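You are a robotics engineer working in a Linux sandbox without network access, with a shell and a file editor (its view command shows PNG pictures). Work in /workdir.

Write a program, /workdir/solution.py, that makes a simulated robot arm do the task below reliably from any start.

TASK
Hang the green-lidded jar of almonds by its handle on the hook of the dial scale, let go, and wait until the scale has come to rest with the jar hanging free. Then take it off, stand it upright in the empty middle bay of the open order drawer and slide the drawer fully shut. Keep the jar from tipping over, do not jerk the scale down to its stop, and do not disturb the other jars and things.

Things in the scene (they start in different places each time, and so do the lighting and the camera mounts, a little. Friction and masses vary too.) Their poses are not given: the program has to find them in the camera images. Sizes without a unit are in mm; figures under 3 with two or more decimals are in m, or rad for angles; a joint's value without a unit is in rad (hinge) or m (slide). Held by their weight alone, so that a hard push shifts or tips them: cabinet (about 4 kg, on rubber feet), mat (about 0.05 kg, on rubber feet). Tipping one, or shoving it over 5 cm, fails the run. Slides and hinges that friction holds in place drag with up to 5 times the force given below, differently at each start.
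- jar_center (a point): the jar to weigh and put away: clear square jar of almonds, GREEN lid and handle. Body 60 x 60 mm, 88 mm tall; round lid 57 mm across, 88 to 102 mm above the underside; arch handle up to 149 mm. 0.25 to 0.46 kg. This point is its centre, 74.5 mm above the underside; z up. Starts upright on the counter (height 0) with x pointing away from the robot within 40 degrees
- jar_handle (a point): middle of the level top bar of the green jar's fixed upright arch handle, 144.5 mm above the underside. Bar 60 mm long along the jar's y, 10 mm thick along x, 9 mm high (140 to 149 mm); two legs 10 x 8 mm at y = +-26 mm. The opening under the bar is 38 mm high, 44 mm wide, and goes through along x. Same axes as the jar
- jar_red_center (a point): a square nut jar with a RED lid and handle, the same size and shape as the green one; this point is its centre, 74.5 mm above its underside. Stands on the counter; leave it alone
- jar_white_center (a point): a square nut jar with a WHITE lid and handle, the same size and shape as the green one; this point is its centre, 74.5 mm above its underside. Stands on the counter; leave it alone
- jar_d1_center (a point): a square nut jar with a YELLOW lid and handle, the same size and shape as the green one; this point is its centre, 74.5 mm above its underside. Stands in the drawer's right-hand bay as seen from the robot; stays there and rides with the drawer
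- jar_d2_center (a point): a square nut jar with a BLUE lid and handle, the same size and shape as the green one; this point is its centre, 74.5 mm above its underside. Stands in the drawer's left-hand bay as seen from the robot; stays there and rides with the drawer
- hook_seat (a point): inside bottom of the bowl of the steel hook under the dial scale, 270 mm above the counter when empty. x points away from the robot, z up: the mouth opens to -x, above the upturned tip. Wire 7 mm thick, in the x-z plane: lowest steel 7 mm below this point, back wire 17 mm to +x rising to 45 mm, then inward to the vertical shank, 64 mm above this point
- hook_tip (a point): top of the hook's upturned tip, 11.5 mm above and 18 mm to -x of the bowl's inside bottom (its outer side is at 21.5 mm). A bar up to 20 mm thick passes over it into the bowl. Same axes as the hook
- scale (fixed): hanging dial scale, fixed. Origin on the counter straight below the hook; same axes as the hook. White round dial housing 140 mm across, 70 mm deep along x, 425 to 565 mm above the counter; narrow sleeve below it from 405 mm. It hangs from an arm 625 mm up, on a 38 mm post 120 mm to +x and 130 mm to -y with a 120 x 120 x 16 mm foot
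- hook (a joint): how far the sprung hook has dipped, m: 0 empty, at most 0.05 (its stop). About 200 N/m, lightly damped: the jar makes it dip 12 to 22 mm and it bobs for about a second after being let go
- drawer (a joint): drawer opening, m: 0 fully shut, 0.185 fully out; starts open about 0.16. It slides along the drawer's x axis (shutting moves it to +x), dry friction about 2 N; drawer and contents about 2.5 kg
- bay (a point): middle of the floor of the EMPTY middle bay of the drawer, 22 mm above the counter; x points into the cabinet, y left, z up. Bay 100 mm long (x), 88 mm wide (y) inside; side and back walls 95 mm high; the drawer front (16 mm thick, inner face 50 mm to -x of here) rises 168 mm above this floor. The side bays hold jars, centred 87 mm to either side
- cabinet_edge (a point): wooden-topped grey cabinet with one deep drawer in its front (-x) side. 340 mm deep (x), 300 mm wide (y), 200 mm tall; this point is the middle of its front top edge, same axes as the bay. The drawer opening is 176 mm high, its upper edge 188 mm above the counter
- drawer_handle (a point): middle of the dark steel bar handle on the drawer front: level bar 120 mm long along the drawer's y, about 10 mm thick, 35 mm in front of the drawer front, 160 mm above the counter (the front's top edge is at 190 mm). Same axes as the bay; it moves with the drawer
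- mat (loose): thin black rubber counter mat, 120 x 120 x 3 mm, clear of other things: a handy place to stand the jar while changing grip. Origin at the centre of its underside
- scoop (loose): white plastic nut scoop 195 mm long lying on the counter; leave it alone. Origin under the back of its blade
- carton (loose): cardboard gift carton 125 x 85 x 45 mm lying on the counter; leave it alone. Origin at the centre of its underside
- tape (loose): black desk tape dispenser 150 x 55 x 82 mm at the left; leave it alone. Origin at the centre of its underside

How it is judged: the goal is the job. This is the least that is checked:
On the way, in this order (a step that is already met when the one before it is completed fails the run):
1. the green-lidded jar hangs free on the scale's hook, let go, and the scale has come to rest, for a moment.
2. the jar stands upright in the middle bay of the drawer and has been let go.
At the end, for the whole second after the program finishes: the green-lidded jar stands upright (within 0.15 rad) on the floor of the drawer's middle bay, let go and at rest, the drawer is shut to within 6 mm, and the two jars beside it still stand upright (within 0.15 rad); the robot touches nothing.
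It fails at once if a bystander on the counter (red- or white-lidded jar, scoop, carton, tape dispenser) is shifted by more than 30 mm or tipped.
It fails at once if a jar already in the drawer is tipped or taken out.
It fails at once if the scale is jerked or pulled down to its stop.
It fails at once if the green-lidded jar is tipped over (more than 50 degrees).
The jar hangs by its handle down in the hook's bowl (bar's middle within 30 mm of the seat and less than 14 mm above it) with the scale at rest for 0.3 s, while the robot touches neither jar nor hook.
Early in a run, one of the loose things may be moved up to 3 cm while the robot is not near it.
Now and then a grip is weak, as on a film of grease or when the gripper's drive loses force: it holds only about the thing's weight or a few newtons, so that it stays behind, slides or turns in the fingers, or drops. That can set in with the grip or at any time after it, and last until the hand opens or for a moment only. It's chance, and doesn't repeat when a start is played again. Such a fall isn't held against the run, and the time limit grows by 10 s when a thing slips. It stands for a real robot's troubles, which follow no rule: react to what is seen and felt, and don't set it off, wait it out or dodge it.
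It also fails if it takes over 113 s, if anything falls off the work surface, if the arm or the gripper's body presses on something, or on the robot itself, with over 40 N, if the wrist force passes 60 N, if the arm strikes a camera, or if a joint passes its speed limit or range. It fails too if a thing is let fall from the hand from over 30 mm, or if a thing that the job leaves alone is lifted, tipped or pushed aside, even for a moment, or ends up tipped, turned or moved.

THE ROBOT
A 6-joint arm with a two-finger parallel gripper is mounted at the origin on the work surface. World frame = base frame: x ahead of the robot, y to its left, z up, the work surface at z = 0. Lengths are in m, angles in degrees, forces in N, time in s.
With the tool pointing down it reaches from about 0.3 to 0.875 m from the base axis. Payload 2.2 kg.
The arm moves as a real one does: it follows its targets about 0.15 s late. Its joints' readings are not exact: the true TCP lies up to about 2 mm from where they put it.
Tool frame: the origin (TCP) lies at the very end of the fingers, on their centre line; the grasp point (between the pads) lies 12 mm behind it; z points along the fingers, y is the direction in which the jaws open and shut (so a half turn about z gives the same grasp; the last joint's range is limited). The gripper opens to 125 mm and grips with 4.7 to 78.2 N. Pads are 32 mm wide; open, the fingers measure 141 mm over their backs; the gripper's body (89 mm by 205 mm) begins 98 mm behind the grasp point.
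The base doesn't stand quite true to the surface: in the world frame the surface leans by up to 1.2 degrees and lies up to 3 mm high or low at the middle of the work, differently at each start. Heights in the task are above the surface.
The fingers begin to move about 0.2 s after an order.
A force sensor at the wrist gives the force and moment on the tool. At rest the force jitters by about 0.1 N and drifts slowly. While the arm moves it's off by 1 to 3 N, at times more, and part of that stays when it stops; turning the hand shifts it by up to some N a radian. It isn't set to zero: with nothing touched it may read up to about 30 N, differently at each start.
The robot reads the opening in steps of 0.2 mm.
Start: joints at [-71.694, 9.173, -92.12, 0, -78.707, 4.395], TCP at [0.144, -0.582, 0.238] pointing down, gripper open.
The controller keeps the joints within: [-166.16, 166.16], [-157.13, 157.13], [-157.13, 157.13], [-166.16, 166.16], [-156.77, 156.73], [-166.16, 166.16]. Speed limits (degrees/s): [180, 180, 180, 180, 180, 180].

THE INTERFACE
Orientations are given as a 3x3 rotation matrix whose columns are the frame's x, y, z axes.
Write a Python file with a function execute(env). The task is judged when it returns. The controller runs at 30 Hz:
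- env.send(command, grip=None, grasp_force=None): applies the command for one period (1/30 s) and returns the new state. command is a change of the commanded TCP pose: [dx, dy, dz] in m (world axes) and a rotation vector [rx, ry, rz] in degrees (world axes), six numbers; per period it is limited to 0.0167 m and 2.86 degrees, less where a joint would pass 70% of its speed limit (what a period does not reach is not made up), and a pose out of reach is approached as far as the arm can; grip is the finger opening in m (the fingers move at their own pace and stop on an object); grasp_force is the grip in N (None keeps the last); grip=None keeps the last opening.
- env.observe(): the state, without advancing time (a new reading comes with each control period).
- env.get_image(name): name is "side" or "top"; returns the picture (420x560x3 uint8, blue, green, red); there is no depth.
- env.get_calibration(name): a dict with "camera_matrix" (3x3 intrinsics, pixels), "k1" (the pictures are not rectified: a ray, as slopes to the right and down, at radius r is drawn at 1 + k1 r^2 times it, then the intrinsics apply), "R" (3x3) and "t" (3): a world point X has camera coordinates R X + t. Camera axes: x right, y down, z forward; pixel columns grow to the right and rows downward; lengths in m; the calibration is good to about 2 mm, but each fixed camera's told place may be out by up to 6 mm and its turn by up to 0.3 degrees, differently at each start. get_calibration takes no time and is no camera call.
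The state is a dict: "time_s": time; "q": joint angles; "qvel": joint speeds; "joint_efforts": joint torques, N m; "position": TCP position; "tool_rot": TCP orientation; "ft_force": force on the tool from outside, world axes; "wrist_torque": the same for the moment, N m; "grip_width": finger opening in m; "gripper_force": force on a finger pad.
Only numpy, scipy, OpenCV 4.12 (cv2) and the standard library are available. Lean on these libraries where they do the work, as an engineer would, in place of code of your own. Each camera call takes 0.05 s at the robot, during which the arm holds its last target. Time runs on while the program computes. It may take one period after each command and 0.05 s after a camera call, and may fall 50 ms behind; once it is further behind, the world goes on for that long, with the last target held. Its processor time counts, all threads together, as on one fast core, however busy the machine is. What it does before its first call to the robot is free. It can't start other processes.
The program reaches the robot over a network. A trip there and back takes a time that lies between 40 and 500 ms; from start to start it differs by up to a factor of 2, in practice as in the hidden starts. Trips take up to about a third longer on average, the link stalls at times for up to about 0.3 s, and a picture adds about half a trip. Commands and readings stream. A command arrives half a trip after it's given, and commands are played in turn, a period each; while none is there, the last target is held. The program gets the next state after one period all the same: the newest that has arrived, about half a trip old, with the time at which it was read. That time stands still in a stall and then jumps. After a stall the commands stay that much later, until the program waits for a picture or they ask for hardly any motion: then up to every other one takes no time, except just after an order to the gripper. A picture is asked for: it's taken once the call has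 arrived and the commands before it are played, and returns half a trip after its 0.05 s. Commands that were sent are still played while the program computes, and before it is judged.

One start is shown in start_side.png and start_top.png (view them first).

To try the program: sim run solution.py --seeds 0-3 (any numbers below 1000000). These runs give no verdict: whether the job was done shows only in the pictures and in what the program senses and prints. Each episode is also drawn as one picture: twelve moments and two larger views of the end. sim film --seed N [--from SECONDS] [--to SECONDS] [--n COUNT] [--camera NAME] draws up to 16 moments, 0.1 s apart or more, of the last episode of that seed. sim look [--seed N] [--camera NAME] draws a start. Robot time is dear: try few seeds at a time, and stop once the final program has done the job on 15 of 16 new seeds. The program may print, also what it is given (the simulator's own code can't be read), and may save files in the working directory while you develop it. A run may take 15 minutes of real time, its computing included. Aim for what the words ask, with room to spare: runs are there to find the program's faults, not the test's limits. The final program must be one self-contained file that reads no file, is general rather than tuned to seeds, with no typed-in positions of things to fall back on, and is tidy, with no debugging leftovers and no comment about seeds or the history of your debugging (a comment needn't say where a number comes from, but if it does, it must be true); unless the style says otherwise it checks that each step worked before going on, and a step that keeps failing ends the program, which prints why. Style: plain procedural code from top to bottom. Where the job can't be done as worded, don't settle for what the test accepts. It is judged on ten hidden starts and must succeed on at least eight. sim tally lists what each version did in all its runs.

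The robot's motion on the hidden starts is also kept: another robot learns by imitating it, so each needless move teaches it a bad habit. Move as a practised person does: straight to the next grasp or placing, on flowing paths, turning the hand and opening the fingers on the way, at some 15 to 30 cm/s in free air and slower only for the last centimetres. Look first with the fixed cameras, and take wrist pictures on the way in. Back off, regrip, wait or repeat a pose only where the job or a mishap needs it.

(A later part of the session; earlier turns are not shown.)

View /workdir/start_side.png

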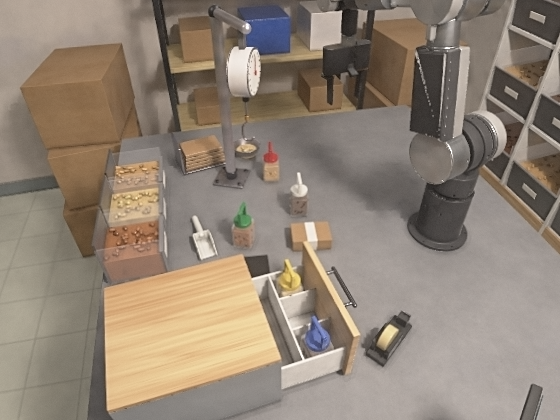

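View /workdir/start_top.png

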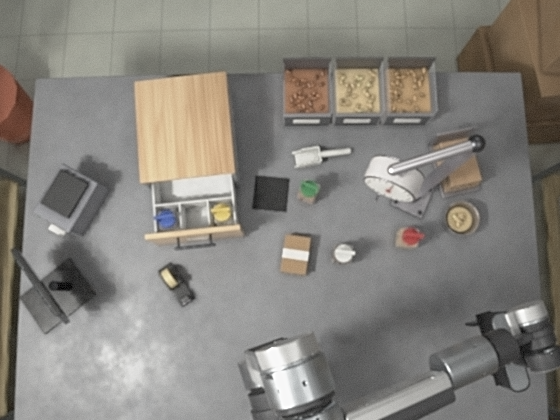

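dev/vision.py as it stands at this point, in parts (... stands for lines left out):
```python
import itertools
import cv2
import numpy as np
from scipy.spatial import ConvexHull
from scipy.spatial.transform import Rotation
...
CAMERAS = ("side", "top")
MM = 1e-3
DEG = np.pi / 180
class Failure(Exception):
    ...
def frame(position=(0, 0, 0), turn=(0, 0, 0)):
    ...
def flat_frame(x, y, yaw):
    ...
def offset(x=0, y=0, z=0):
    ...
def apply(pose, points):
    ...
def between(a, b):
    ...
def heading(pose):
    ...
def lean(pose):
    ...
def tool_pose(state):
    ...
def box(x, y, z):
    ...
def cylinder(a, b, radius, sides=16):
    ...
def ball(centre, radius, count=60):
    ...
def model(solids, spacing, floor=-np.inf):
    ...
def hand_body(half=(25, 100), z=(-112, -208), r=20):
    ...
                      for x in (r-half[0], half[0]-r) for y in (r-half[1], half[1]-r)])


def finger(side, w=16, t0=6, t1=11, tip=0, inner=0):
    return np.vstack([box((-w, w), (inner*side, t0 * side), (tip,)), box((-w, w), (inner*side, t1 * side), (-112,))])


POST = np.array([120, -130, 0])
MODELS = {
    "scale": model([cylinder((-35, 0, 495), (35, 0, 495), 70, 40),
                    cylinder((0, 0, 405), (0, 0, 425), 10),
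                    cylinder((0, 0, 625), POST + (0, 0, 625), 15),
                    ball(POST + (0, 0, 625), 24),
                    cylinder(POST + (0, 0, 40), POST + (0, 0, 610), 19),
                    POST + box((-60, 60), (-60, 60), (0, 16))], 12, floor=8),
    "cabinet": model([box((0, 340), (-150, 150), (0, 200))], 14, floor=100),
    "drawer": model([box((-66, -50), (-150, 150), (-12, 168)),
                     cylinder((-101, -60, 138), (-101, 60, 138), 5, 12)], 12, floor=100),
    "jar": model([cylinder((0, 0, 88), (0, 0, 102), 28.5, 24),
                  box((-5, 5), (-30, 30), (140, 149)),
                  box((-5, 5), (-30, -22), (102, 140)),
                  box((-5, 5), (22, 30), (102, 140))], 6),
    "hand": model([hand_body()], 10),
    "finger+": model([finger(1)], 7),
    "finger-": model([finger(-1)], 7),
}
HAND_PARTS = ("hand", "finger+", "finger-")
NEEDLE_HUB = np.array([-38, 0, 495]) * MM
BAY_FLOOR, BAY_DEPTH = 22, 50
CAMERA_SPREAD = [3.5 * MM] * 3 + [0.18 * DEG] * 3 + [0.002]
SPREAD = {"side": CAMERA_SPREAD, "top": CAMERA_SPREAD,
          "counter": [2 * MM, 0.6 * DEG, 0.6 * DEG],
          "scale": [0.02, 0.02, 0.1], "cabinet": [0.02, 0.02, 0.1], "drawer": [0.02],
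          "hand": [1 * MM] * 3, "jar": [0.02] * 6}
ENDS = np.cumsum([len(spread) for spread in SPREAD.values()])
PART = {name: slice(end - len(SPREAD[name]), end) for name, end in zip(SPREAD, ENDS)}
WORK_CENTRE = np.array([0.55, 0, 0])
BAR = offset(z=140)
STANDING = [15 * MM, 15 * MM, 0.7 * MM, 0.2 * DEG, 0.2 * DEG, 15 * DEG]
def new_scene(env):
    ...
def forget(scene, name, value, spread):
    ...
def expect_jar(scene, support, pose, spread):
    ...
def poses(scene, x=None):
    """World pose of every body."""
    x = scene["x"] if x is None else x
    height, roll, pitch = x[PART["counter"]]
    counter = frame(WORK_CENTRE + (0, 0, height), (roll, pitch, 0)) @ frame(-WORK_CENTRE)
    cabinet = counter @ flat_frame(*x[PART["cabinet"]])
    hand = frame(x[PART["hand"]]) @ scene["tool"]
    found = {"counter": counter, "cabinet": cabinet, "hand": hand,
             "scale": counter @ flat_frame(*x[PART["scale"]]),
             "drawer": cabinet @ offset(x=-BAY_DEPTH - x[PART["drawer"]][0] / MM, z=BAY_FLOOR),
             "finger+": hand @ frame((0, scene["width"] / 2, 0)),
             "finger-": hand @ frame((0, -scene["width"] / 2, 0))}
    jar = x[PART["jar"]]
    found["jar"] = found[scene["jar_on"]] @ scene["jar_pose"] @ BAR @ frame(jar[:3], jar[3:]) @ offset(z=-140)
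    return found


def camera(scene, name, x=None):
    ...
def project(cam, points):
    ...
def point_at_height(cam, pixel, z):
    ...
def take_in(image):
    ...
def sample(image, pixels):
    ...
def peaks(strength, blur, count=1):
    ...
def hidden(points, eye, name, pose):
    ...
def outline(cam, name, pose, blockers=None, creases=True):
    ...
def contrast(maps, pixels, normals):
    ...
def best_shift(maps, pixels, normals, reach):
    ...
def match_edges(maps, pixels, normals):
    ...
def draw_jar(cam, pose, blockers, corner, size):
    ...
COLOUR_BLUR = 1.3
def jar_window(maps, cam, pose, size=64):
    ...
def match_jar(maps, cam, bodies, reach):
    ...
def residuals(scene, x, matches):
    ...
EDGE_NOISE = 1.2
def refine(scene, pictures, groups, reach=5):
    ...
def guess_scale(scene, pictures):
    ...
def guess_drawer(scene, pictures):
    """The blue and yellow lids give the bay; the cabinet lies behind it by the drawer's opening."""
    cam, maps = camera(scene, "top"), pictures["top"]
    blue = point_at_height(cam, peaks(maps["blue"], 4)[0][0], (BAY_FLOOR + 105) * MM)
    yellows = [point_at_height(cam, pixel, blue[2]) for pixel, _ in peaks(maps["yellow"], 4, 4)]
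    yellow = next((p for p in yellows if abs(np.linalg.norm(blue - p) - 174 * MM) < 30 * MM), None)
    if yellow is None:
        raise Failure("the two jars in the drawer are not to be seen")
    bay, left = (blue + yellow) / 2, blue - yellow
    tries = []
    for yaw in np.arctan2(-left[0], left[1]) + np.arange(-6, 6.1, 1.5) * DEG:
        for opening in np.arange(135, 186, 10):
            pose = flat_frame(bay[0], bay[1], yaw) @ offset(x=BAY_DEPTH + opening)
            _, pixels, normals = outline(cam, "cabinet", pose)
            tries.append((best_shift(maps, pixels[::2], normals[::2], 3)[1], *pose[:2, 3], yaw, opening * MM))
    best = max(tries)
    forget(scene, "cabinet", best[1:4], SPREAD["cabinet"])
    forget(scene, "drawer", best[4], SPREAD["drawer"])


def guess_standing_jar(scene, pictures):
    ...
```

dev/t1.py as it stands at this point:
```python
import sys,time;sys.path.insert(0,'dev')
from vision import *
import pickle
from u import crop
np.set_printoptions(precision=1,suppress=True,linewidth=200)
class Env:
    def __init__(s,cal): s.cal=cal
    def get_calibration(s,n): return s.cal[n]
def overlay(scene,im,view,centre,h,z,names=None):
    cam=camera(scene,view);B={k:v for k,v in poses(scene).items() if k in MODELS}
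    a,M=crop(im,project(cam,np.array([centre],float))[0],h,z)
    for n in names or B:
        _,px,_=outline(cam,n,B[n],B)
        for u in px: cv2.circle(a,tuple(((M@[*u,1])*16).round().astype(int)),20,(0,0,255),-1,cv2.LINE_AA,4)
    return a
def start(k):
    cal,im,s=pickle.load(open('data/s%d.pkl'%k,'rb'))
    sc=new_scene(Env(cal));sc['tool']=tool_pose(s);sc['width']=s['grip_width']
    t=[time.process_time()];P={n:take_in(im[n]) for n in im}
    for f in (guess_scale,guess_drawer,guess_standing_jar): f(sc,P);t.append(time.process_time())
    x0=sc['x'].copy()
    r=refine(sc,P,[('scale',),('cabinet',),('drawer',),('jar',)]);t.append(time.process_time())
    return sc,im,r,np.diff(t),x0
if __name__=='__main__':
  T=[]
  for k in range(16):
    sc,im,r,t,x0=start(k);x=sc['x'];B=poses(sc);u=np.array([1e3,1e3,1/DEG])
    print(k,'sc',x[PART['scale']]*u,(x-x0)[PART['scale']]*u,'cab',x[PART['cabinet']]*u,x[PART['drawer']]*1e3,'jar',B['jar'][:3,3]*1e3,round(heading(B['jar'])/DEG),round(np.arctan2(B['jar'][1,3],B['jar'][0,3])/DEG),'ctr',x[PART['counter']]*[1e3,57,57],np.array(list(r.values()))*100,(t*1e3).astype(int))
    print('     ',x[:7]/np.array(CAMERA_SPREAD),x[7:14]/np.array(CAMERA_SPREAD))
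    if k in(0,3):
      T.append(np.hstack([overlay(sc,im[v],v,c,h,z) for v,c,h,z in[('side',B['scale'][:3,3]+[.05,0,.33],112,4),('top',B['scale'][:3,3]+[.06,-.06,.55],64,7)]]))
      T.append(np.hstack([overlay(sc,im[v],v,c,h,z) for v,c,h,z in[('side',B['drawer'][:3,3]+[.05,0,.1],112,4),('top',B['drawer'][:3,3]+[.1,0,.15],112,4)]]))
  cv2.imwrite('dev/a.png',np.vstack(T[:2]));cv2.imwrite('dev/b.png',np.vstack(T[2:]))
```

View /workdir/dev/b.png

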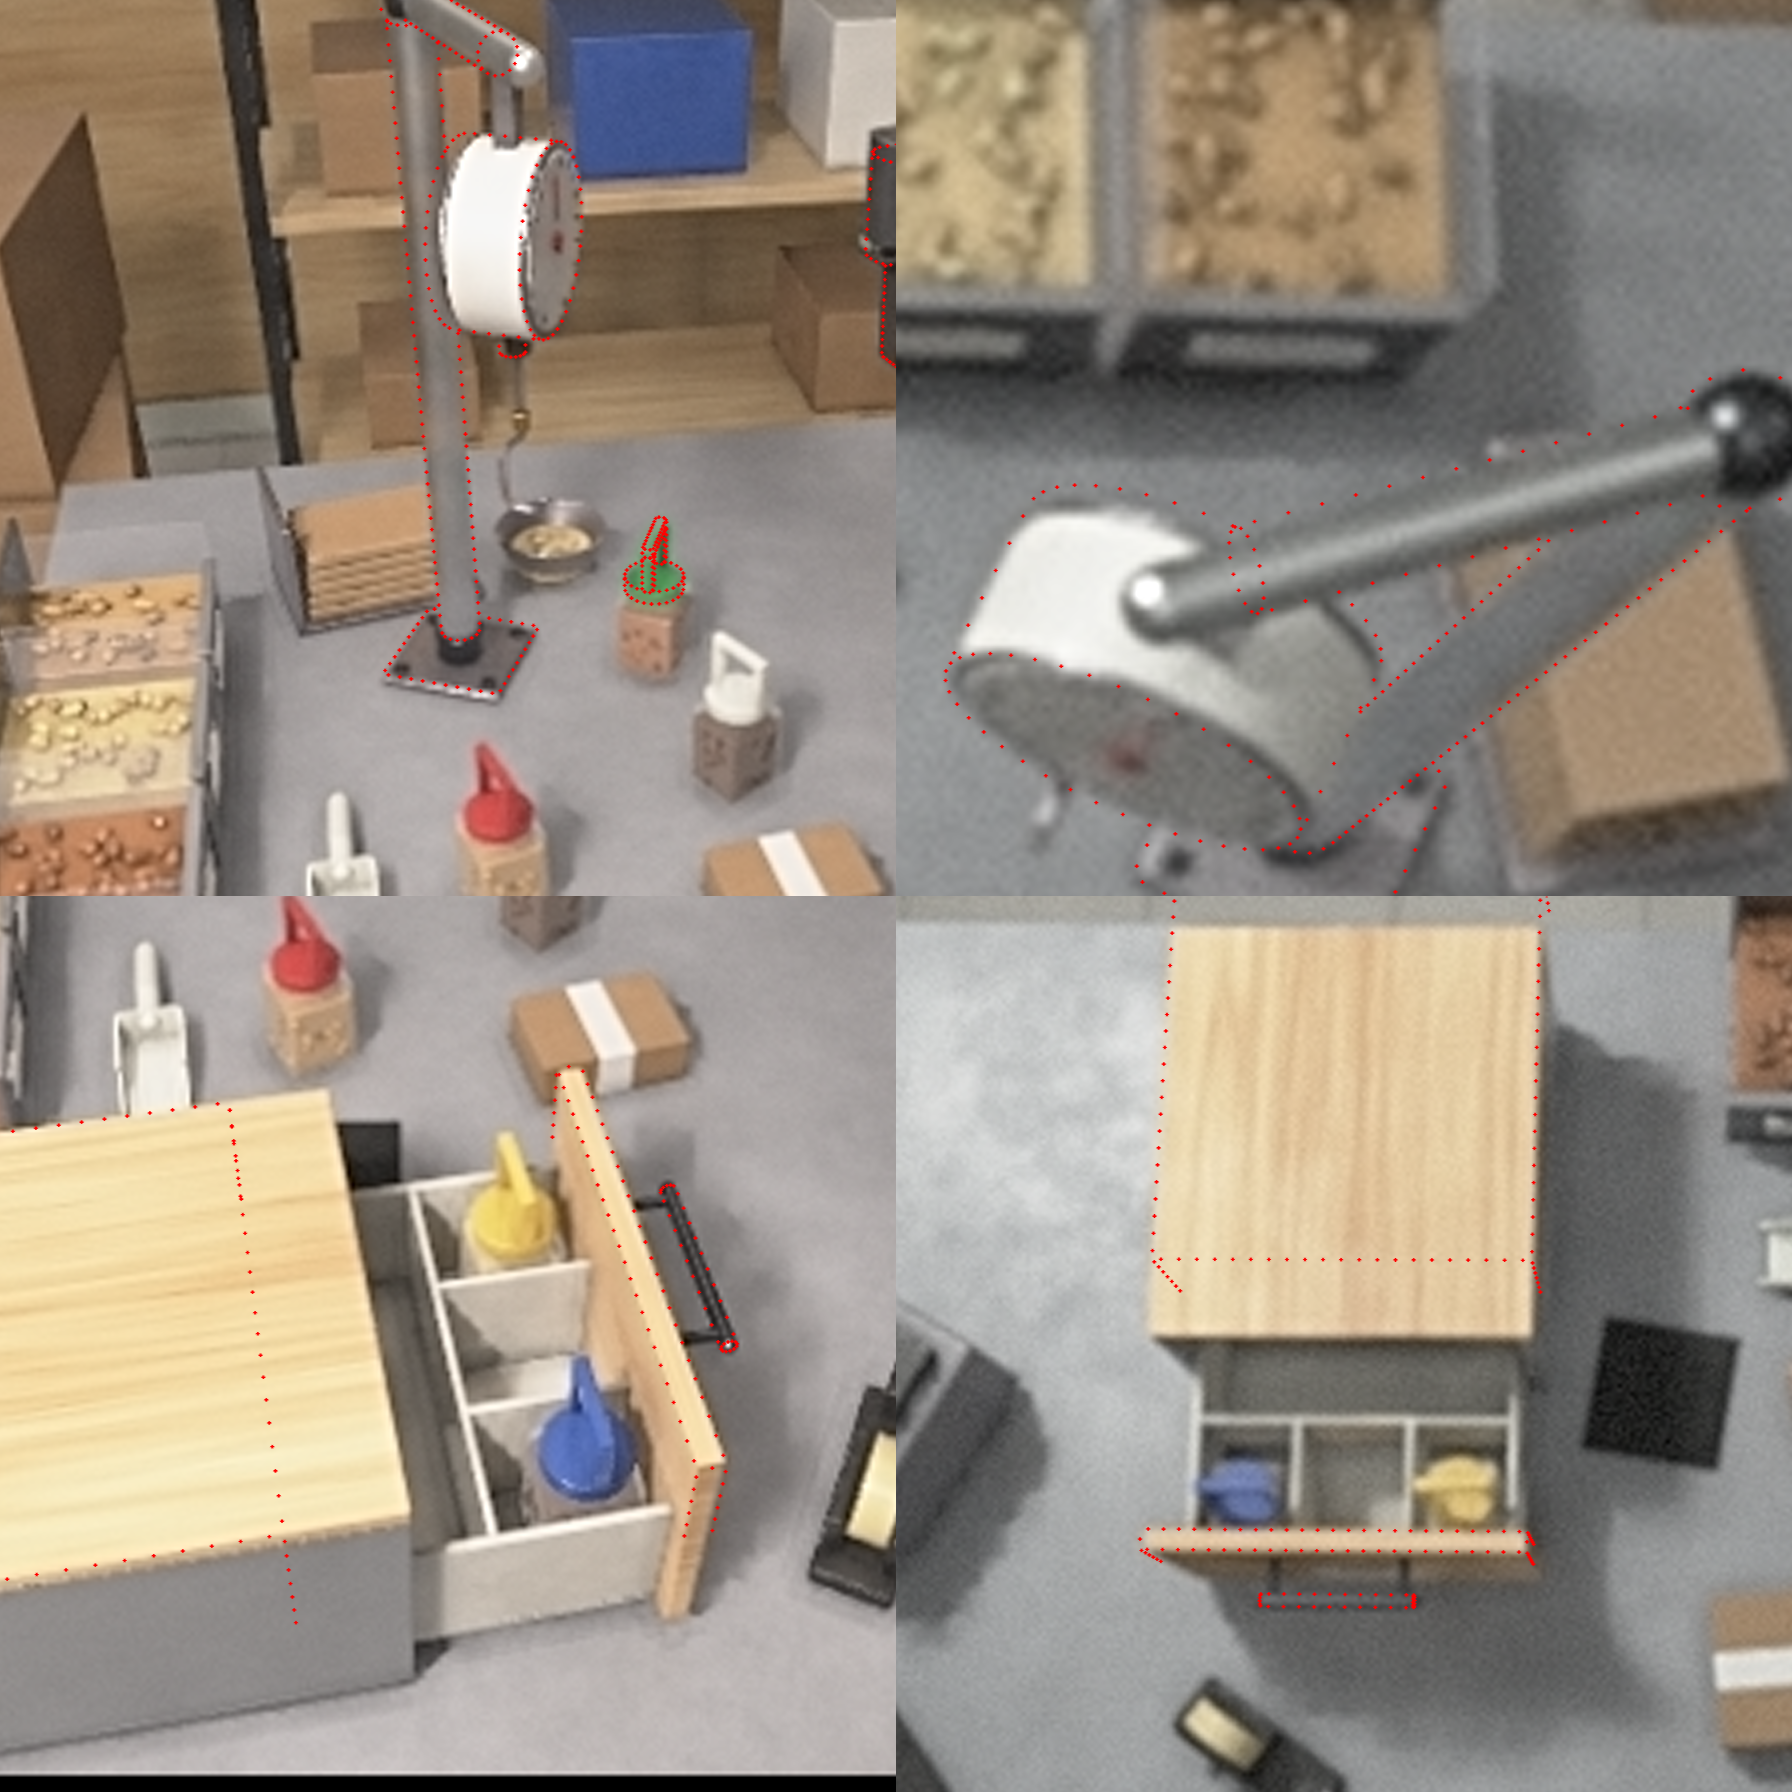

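```bash
cd /workdir; python3 - <<'E'
s=open('dev/vision.py').read()
s=s.replace('offset(x=-BAY_DEPTH - x[PART','offset(x=BAY_DEPTH - x[PART').replace('offset(x=BAY_DEPTH + opening)','offset(x=opening - BAY_DEPTH)')
s=s.replace('cylinder((-35, 0, 495), (35, 0, 495), 70, 40)','cylinder((-30, 0, 495), (30, 0, 495), 70, 40)')
s=s.replace('cylinder((0, 0, 625), POST + (0, 0, 625), 15),','np.vstack([ball(ARM - 0.11 * POST, 14), ball(ARM + POST, 14)]),')
s=s.replace('POST = np.array([120, -130, 0])','POST, ARM = np.array([120, -130, 0]), np.array([0, 0, 625])')
s=s.replace("cylinder((0, 0, 405), (0, 0, 425), 10),","cylinder((0, 0, 405), (0, 0, 428), 10),\n                    cylinder((0, 0, 352), (0, 0, 407), 3.5, 8),")
open('dev/vision.py','w').write(s)
E
cat >> dev/u.py <<'E'
def stats(V,scenes):
    import collections
    D=collections.defaultdict(list)
    for sc in scenes:
        B=V.poses(sc)
        for m in sc['dbg']:
            view,name,pts,found,nrm,tr=m
            if not len(pts): continue
            e=-V.residuals(sc,sc['x'],[m]);S=V.MODELS[name]['samples'];cam=V.camera(sc,view)
            W=V.apply(B[name],pts);mm=np.linalg.norm(W-cam['eye'],axis=1)/cam['K'][0,0]*1e3
            for p,r,t,k in zip(pts,e,tr,mm):
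                s=S[np.argmin(((S[:,:3]-p)**2).sum(1))];n=s[6:9]+s[9:12];n/=np.linalg.norm(n)
                key=''.join(('+' if v>0 else '-')+a for v,a in zip(n,'xyz') if abs(v)>.45)
                if t>.3: D[name,int(s[12]),view,key].append(r*k)
    for k in sorted(D):
        v=np.array(D[k])
        if len(v)>=1.5*len(scenes): print(k,'n %.0f med %.1f mad %.1f'%(len(v)/len(scenes),np.median(v),1.48*np.median(abs(v-np.median(v)))))
E
sed -i 's/^  T=\[\]/  T=[];SC=[]/; s/^    if k in(0,3):/    SC.append(sc)\n    if k in(0,3):/' dev/t1.py; echo "  import vision,u;u.stats(vision,SC)" >> dev/t1.py
export OMP_NUM_THREADS=1 OPENBLAS_NUM_THREADS=1; python3 dev/t1.py
```

View /workdir/dev/a.png

```text
0 sc [ 580.8 -297.1  -11.1] [-9.1  1.7  0.7] cab [687.  297.9  -5.6] [166.2] jar [664.9  23.9  -0.7] -17 2 ctr [-0.9  0.8  0.2] [57.5 64.5 72.2 95.6 50.6 62.7 64.  98.2] [153  36  74 225]
      [ 0.5 -0.2  0.5  0.2  0.4 -0.3 -0.1] [-0.4  0.2  0.2  0.6 -0.6  0.5 -0.2]
1 sc [ 617.5 -312.3  -28. ] [-8.5 -4.1  2. ] cab [680.9 296.3   5. ] [156.4] jar [ 475.9 -423.9   -0.7] -20 -42 ctr [-2.2 -0.1  0.7] [56.3 75.9 73.1 97.1 54.2 67.4 58.5 98.5] [189  41  73 227]
      [-0.5  0.8  0.8  0.8  0.3 -0.8 -0.6] [ 0.7 -0.5  1.1 -0.2 -1.4 -0.2 -0.7]
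2 sc [ 620.8 -309.3   -9.1] [-2.1  7.2 -1.1] cab [678.9 298.2  -4.7] [162.5] jar [ 651.2 -102.2   -2.4] -25 -9 ctr [-1.4  0.9 -0.3] [58.1 66.5 70.7 97.4 50.6 65.8 62.6 98.7] [181  40  72 179]
      [-0.3 -0.1  0.9 -0.7 -0.1 -0.5 -0.4] [ 0.2  0.1  0.3  0.4 -0.3  0.3 -0.2]
3 sc [ 607.9 -295.1  -24.9] [3.  6.6 1.6] cab [663.  275.2   0.9] [151.3] jar [ 473.5 -428.9   -1.8] -23 -42 ctr [-0.   0.1 -1. ] [56.2 71.3 65.4 98.5 49.8 64.3 55.8 98.8] [127  27  61 224]
      [-0.3 -0.7 -0.1  0.1  0.2  0.3  0.1] [ 0.2  0.7  0.1  0.3  0.3 -0.4 -0. ]
4 sc [ 617.2 -283.1   -9.1] [-7.7 -1.8 -0. ] cab [697.  303.8  -4.9] [161.9] jar [ 469.3 -431.1   -1. ] -19 -43 ctr [-2.1 -0.   0.5] [56.  72.8 65.4 97.5 53.4 59.  57.2 98.3] [146  48  80 257]
      [-0.6 -0.1  0.6  0.4 -0.2 -1.5  0. ] [ 0.7  0.2  1.2  0.1 -0.2  0.8 -0.8]
5 sc [ 627.5 -287.3  -22.2] [-3.3  5.7 -1.1] cab [692.  309.3  -2.6] [150.6] jar [662.6  29.6   0. ] -12 3 ctr [-0.5  1.   0.1] [59.9 71.1 73.  97.6 46.8 64.9 63.7 98.9] [163  42  72 199]
      [ 0.1 -0.2  0.  -0.3 -0.2 -0.4 -0.2] [-0.   0.1  0.4 -0.2 -0.1  0.6 -0.3]
6 sc [ 632.2 -290.9  -30.2] [-6.2  5.4  2.3] cab [684.7 288.1  -1.4] [170.5] jar [ 475.1 -439.3   -1.4] -19 -43 ctr [-0.9  0.1  0.3] [57.6 78.3 72.4 97.8 48.  59.7 56.4 98.3] [138  29  56 246]
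      [-0.3 -0.6 -0.1  0.3  0.9  0.   0.3] [ 0.4  0.5  0.9 -0.1  0.1 -0.7 -0.7]
7 sc [ 603.3 -307.2   -8.5] [1.8 7.2 0.2] cab [686.1 314.5  -3.1] [156.4] jar [671.4  26.1   1.8] -18 2 ctr [ 0.   0.8 -0.6] [57.6 71.3 56.7 98.6 52.3 63.8 53.9 98.3] [193  41  53 163]
      [-0.5 -0.2 -0.4 -0.   0.  -0.8  0.1] [0.5 0.1 0.3 0.4 0.  0.2 0. ]
8 sc [ 589.  -294.8  -25.6] [-7.6  1.   0.8] cab [672.6 294.    3.2] [167.] jar [ 630.2 -118.7    0.1] -18 -11 ctr [ 0.2 -0.2  0.5] [55.9 77.3 67.3 96.8 52.2 62.4 58.  99. ] [169  30  58 190]
      [ 0.6 -0.1  0.   0.7  0.1  0.4  0.2] [-0.5  0.1 -0.2 -0.1 -0.4  0.2  0.1]
9 sc [ 625.7 -280.3  -23.4] [-15.5  -1.5   0.1] cab [698.7 275.4   3.3] [163.6] jar [672.6  26.7  -4.1] -10 2 ctr [-2.6 -0.1  0.8] [56.1 68.5 70.8 96.2 51.7 64.2 65.4 98.8] [151  30  55 169]
      [ 0.5 -0.2  1.6 -0.6  0.2 -0.9 -0.8] [-0.3  0.2  0.6  0.4 -0.1  1.  -0.5]
10 sc [ 619.  -284.7  -28.8] [-8.1 10.8  0.2] cab [699.  293.4  -4.1] [160.8] jar [ 466.8 -430.6   -3.3] -16 -43 ctr [-1.1  0.4  0.7] [54.3 70.4 70.7 97.  43.  59.4 51.6 98.2] [180  45  77 233]
      [-0.  -0.5  0.3  0.1  0.2 -1.1  0.2] [ 0.2  0.4  0.6  0.3  0.   0.7 -0.5]
11 sc [ 591.  -324.7  -15.6] [ 3.6 -4.5 -2.1] cab [663.8 304.8  -5.3] [152.6] jar [ 631.1 -112.2   -0.4] -13 -10 ctr [-1.5 -0.2 -0.4] [55.9 73.4 61.3 97.6 55.4 62.6 54.1 98. ] [186  43  78 242]
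      [-1.2 -0.2  0.4  0.4 -0.9 -0.3  0.1] [ 0.9  0.3  0.8 -0.7 -0.4  0.2 -0.5]
12 sc [ 592.8 -304.1  -20.7] [ 1.2  1.3 -1. ] cab [669.6 323.2  -3.7] [157.] jar [ 484.8 -420.8    2.6] -18 -41 ctr [-0.1 -0.4 -0.6] [64.9 69.4 68.  98.4 65.8 52.4 56.  97.5] [182  44  77 240]
      [ 0.1 -0.  -0.2  0.7 -1.  -0.7  0.4] [-0.1  0.1  0.3  0.2 -0.   1.3 -0.3]
13 sc [ 605.3 -290.7  -19.8] [-13.7   0.1  -2.2] cab [697.  313.5  -2.7] [151.9] jar [ 487.1 -438.4   -3.2] -4 -42 ctr [-0.6  0.5  0.7] [53.8 67.8 71.  98.6 46.6 57.1 60.4 98.8] [184  42  76 252]
      [ 0.4 -0.   0.2  0.7  1.1 -0.7 -0.2] [-0.1  0.1  0.3  0.8 -0.7  0.1 -0.4]
14 sc [ 616.9 -311.3  -25.9] [ 1.1 -5.4  0.5] cab [693.4 273.2   4.1] [162.8] jar [ 460.8 -436.8    1.6] -15 -43 ctr [-1.6 -0.5 -0.5] [57.1 71.  61.1 97.5 62.9 54.1 47.6 98.5] [177  42  76 207]
      [-0.6  0.6  0.6  0.4 -0.3  0.  -0.2] [ 0.4 -0.4  0.8 -0.1 -0.7 -0.3 -0.5]
15 sc [ 624.  -328.4  -22.4] [-5.9  5.3 -2.1] cab [686.4 319.5  -5.3] [161.7] jar [655.6  28.9  -1.1] -27 3 ctr [-1.6  0.9  0.1] [56.9 69.7 65.3 97.7 65.2 53.7 49.8 97.4] [137  28  54 172]
      [ 0.1 -0.2  0.7  0.   0.5  0.1 -0.1] [ 0.   0.2  0.7  0.  -0.8 -0.1 -0.6]
('cabinet', 0, 'side', '+x+y') n 5 med -0.0 mad 0.5
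('cabinet', 0, 'side', '+x+z') n 20 med -0.2 mad 0.4
('cabinet', 0, 'side', '+y+z') n 24 med 0.1 mad 0.4
('cabinet', 0, 'side', '-x+y') n 6 med -0.5 mad 0.8
('cabinet', 0, 'side', '-x+z') n 20 med -0.1 mad 0.4
('cabinet', 0, 'side', '-y+z') n 24 med -0.0 mad 0.5
('cabinet', 0, 'top', '+x+z') n 18 med 0.5 mad 0.6
('cabinet', 0, 'top', '+x-y') n 5 med -3.7 mad 3.7
('cabinet', 0, 'top', '+y+z') n 23 med 0.1 mad 0.5
('cabinet', 0, 'top', '-x+y') n 5 med -3.0 mad 3.2
('cabinet', 0, 'top', '-x+z') n 19 med 0.6 mad 1.4
('cabinet', 0, 'top', '-x-y') n 4 med 0.3 mad 1.1
('cabinet', 0, 'top', '-y+z') n 23 med 0.3 mad 0.7
('drawer', 0, 'side', '+x+y') n 5 med 0.3 mad 0.6
('drawer', 0, 'side', '+x+z') n 25 med -0.3 mad 0.5
('drawer', 0, 'side', '+x-y') n 5 med -1.1 mad 1.0
('drawer', 0, 'side', '-x+y') n 5 med -2.5 mad 0.9
('drawer', 0, 'side', '-x+z') n 25 med -0.3 mad 0.5
('drawer', 0, 'top', '+x+z') n 24 med -0.3 mad 0.8
('drawer', 0, 'top', '+x-y') n 5 med -3.7 mad 2.8
('drawer', 0, 'top', '-x+y') n 5 med -2.5 mad 3.5
('drawer', 0, 'top', '-x+z') n 23 med 0.1 mad 0.7
('drawer', 0, 'top', '-x-y') n 5 med -0.2 mad 1.8
('drawer', 1, 'side', '+x') n 2 med 0.7 mad 0.6
('drawer', 1, 'side', '+x+y') n 2 med 0.1 mad 0.8
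('drawer', 1, 'side', '+x-y') n 2 med 1.0 mad 0.7
('drawer', 1, 'side', '+x-z') n 8 med 0.5 mad 0.4
('drawer', 1, 'side', '+y+z') n 2 med 0.4 mad 1.7
('drawer', 1, 'side', '+y-z') n 2 med 1.8 mad 0.7
('drawer', 1, 'side', '-x+y') n 2 med 1.1 mad 1.1
('drawer', 1, 'side', '-x+z') n 10 med 0.7 mad 0.7
('drawer', 1, 'side', '-y+z') n 2 med 2.3 mad 0.9
('drawer', 1, 'top', '+x') n 8 med 0.9 mad 0.8
('drawer', 1, 'top', '-x') n 9 med -0.1 mad 1.0
('drawer', 1, 'top', '-y+z') n 2 med 4.5 mad 2.3
('jar', 0, 'side', '+x') n 2 med -1.1 mad 0.9
('jar', 0, 'side', '+x+z') n 4 med -0.9 mad 0.7
('jar', 0, 'side', '+x-z') n 2 med -2.4 mad 1.3
('jar', 0, 'side', '+y-z') n 6 med -3.7 mad 1.3
('jar', 0, 'side', '-x') n 2 med -0.4 mad 1.1
('jar', 0, 'side', '-x+z') n 3 med -0.3 mad 1.2
('jar', 0, 'side', '-x-z') n 3 med -2.5 mad 1.1
('jar', 0, 'side', '-y+z') n 3 med -0.1 mad 1.0
('jar', 0, 'top', '+x+z') n 6 med -1.0 mad 1.0
('jar', 0, 'top', '+y-z') n 4 med -0.9 mad 0.7
('jar', 0, 'top', '-x-z') n 6 med -1.9 mad 1.1
('jar', 0, 'top', '-y+z') n 2 med -1.7 mad 0.5
('jar', 0, 'top', '-y-z') n 2 med -1.5 mad 1.4
('jar', 1, 'side', '+x+z') n 9 med 0.2 mad 1.4
('jar', 1, 'side', '-x-z') n 7 med 0.2 mad 1.1
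('jar', 1, 'side', '-y+z') n 2 med -2.6 mad 2.0
('jar', 1, 'top', '+x+z') n 5 med -1.9 mad 1.7
('jar', 2, 'side', '-x-y') n 6 med 0.2 mad 0.8
('jar', 2, 'top', '+x-y') n 2 med -1.5 mad 1.4
('jar', 2, 'top', '-x-y') n 4 med -1.6 mad 1.0
('jar', 3, 'top', '+x+y') n 3 med -1.1 mad 0.8
('jar', 3, 'top', '-x+y') n 3 med -0.6 mad 1.4
('scale', 0, 'side', '+x+y') n 8 med -1.3 mad 2.9
('scale', 0, 'side', '+x+y+z') n 2 med 1.2 mad 3.3
('scale', 0, 'side', '+x+y-z') n 2 med -0.9 mad 2.5
('scale', 0, 'side', '+x+z') n 6 med -1.3 mad 2.3
('scale', 0, 'side', '+y-z') n 4 med 1.0 mad 1.2
('scale', 0, 'side', '+z') n 4 med 0.1 mad 1.9
('scale', 0, 'side', '-x+y') n 8 med 0.8 mad 3.9
('scale', 0, 'side', '-x+y+z') n 2 med -0.5 mad 2.7
('scale', 0, 'side', '-x+y-z') n 2 med -0.7 mad 5.7
('scale', 0, 'side', '-x+z') n 8 med -1.4 mad 3.6
('scale', 0, 'side', '-x-y') n 8 med 0.3 mad 1.1
('scale', 0, 'side', '-x-y+z') n 2 med -0.8 mad 2.4
('scale', 0, 'side', '-x-y-z') n 2 med -0.3 mad 0.9
('scale', 0, 'side', '-x-z') n 7 med -1.9 mad 3.0
('scale', 0, 'top', '+x+y') n 4 med -1.6 mad 1.8
('scale', 0, 'top', '+x+y+z') n 2 med -0.8 mad 1.5
('scale', 0, 'top', '+x+z') n 4 med -0.4 mad 1.9
('scale', 0, 'top', '+x-y') n 3 med -1.1 mad 1.9
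('scale', 0, 'top', '+x-y+z') n 2 med -0.9 mad 1.4
('scale', 0, 'top', '+y') n 4 med 0.1 mad 2.8
('scale', 0, 'top', '-x+y') n 8 med -0.9 mad 2.0
('scale', 0, 'top', '-x+y+z') n 2 med -2.0 mad 2.0
('scale', 0, 'top', '-x+y-z') n 2 med -0.9 mad 1.6
('scale', 0, 'top', '-x+z') n 8 med -1.3 mad 2.7
('scale', 0, 'top', '-x-y') n 7 med -1.0 mad 2.0
('scale', 0, 'top', '-x-y+z') n 2 med -1.1 mad 2.6
('scale', 0, 'top', '-x-y-z') n 2 med -1.2 mad 2.4
('scale', 0, 'top', '-x-z') n 7 med -0.7 mad 1.8
('scale', 0, 'top', '-y') n 4 med -0.5 mad 1.6
('scale', 1, 'side', '+y-z') n 4 med -0.4 mad 1.1
('scale', 1, 'side', '-x-z') n 3 med -1.4 mad 1.0
('scale', 2, 'side', '+x') n 3 med 1.2 mad 3.2
('scale', 2, 'side', '+y-z') n 2 med 1.2 mad 3.6
('scale', 2, 'side', '-x') n 3 med -0.2 mad 1.6
('scale', 3, 'side', '+x+y-z') n 2 med 0.7 mad 0.7
('scale', 3, 'side', '+z') n 11 med 0.3 mad 1.2
('scale', 3, 'side', '-x') n 2 med 1.7 mad 3.0
('scale', 3, 'side', '-z') n 11 med -0.4 mad 1.9
('scale', 3, 'top', '+x+y') n 13 med -2.2 mad 2.6
('scale', 3, 'top', '+y') n 3 med -0.0 mad 2.4
('scale', 3, 'top', '-x') n 2 med -0.0 mad 3.9
('scale', 3, 'top', '-x+y') n 2 med 0.4 mad 1.5
('scale', 3, 'top', '-x-y') n 9 med 0.1 mad 2.0
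('scale', 4, 'top', '+x+y') n 2 med -2.0 mad 1.3
('scale', 4, 'top', '+x+z') n 2 med -0.9 mad 2.8
('scale', 4, 'top', '+y') n 2 med -1.8 mad 2.3
('scale', 4, 'top', '-x-y') n 2 med -3.3 mad 1.2
('scale', 4, 'top', '-y') n 2 med -3.0 mad 1.3
('scale', 5, 'side', '+x') n 38 med 0.5 mad 1.0
('scale', 5, 'side', '+y+z') n 3 med 4.3 mad 1.7
('scale', 5, 'side', '+y-z') n 4 med -0.0 mad 1.3
('scale', 5, 'side', '-x') n 32 med -0.0 mad 1.0
('scale', 5, 'side', '-x-z') n 3 med -1.2 mad 1.5
('scale', 5, 'top', '+y') n 11 med -0.4 mad 1.4
('scale', 5, 'top', '-x-y') n 8 med 0.2 mad 1.4
('scale', 5, 'top', '-x-z') n 2 med -0.5 mad 1.0
('scale', 5, 'top', '-y') n 22 med -0.0 mad 1.0
('scale', 6, 'side', '+x+z') n 10 med -2.7 mad 2.4
('scale', 6, 'side', '+y+z') n 9 med -0.1 mad 1.8
('scale', 6, 'side', '-x+z') n 8 med 1.9 mad 6.1
('scale', 6, 'side', '-y+z') n 6 med -6.2 mad 1.5
('scale', 6, 'top', '+y+z') n 2 med -1.7 mad 2.2
('scale', 6, 'top', '-x+z') n 9 med 0.2 mad 1.6
('scale', 6, 'top', '-y+z') n 8 med -1.8 mad 2.1
```

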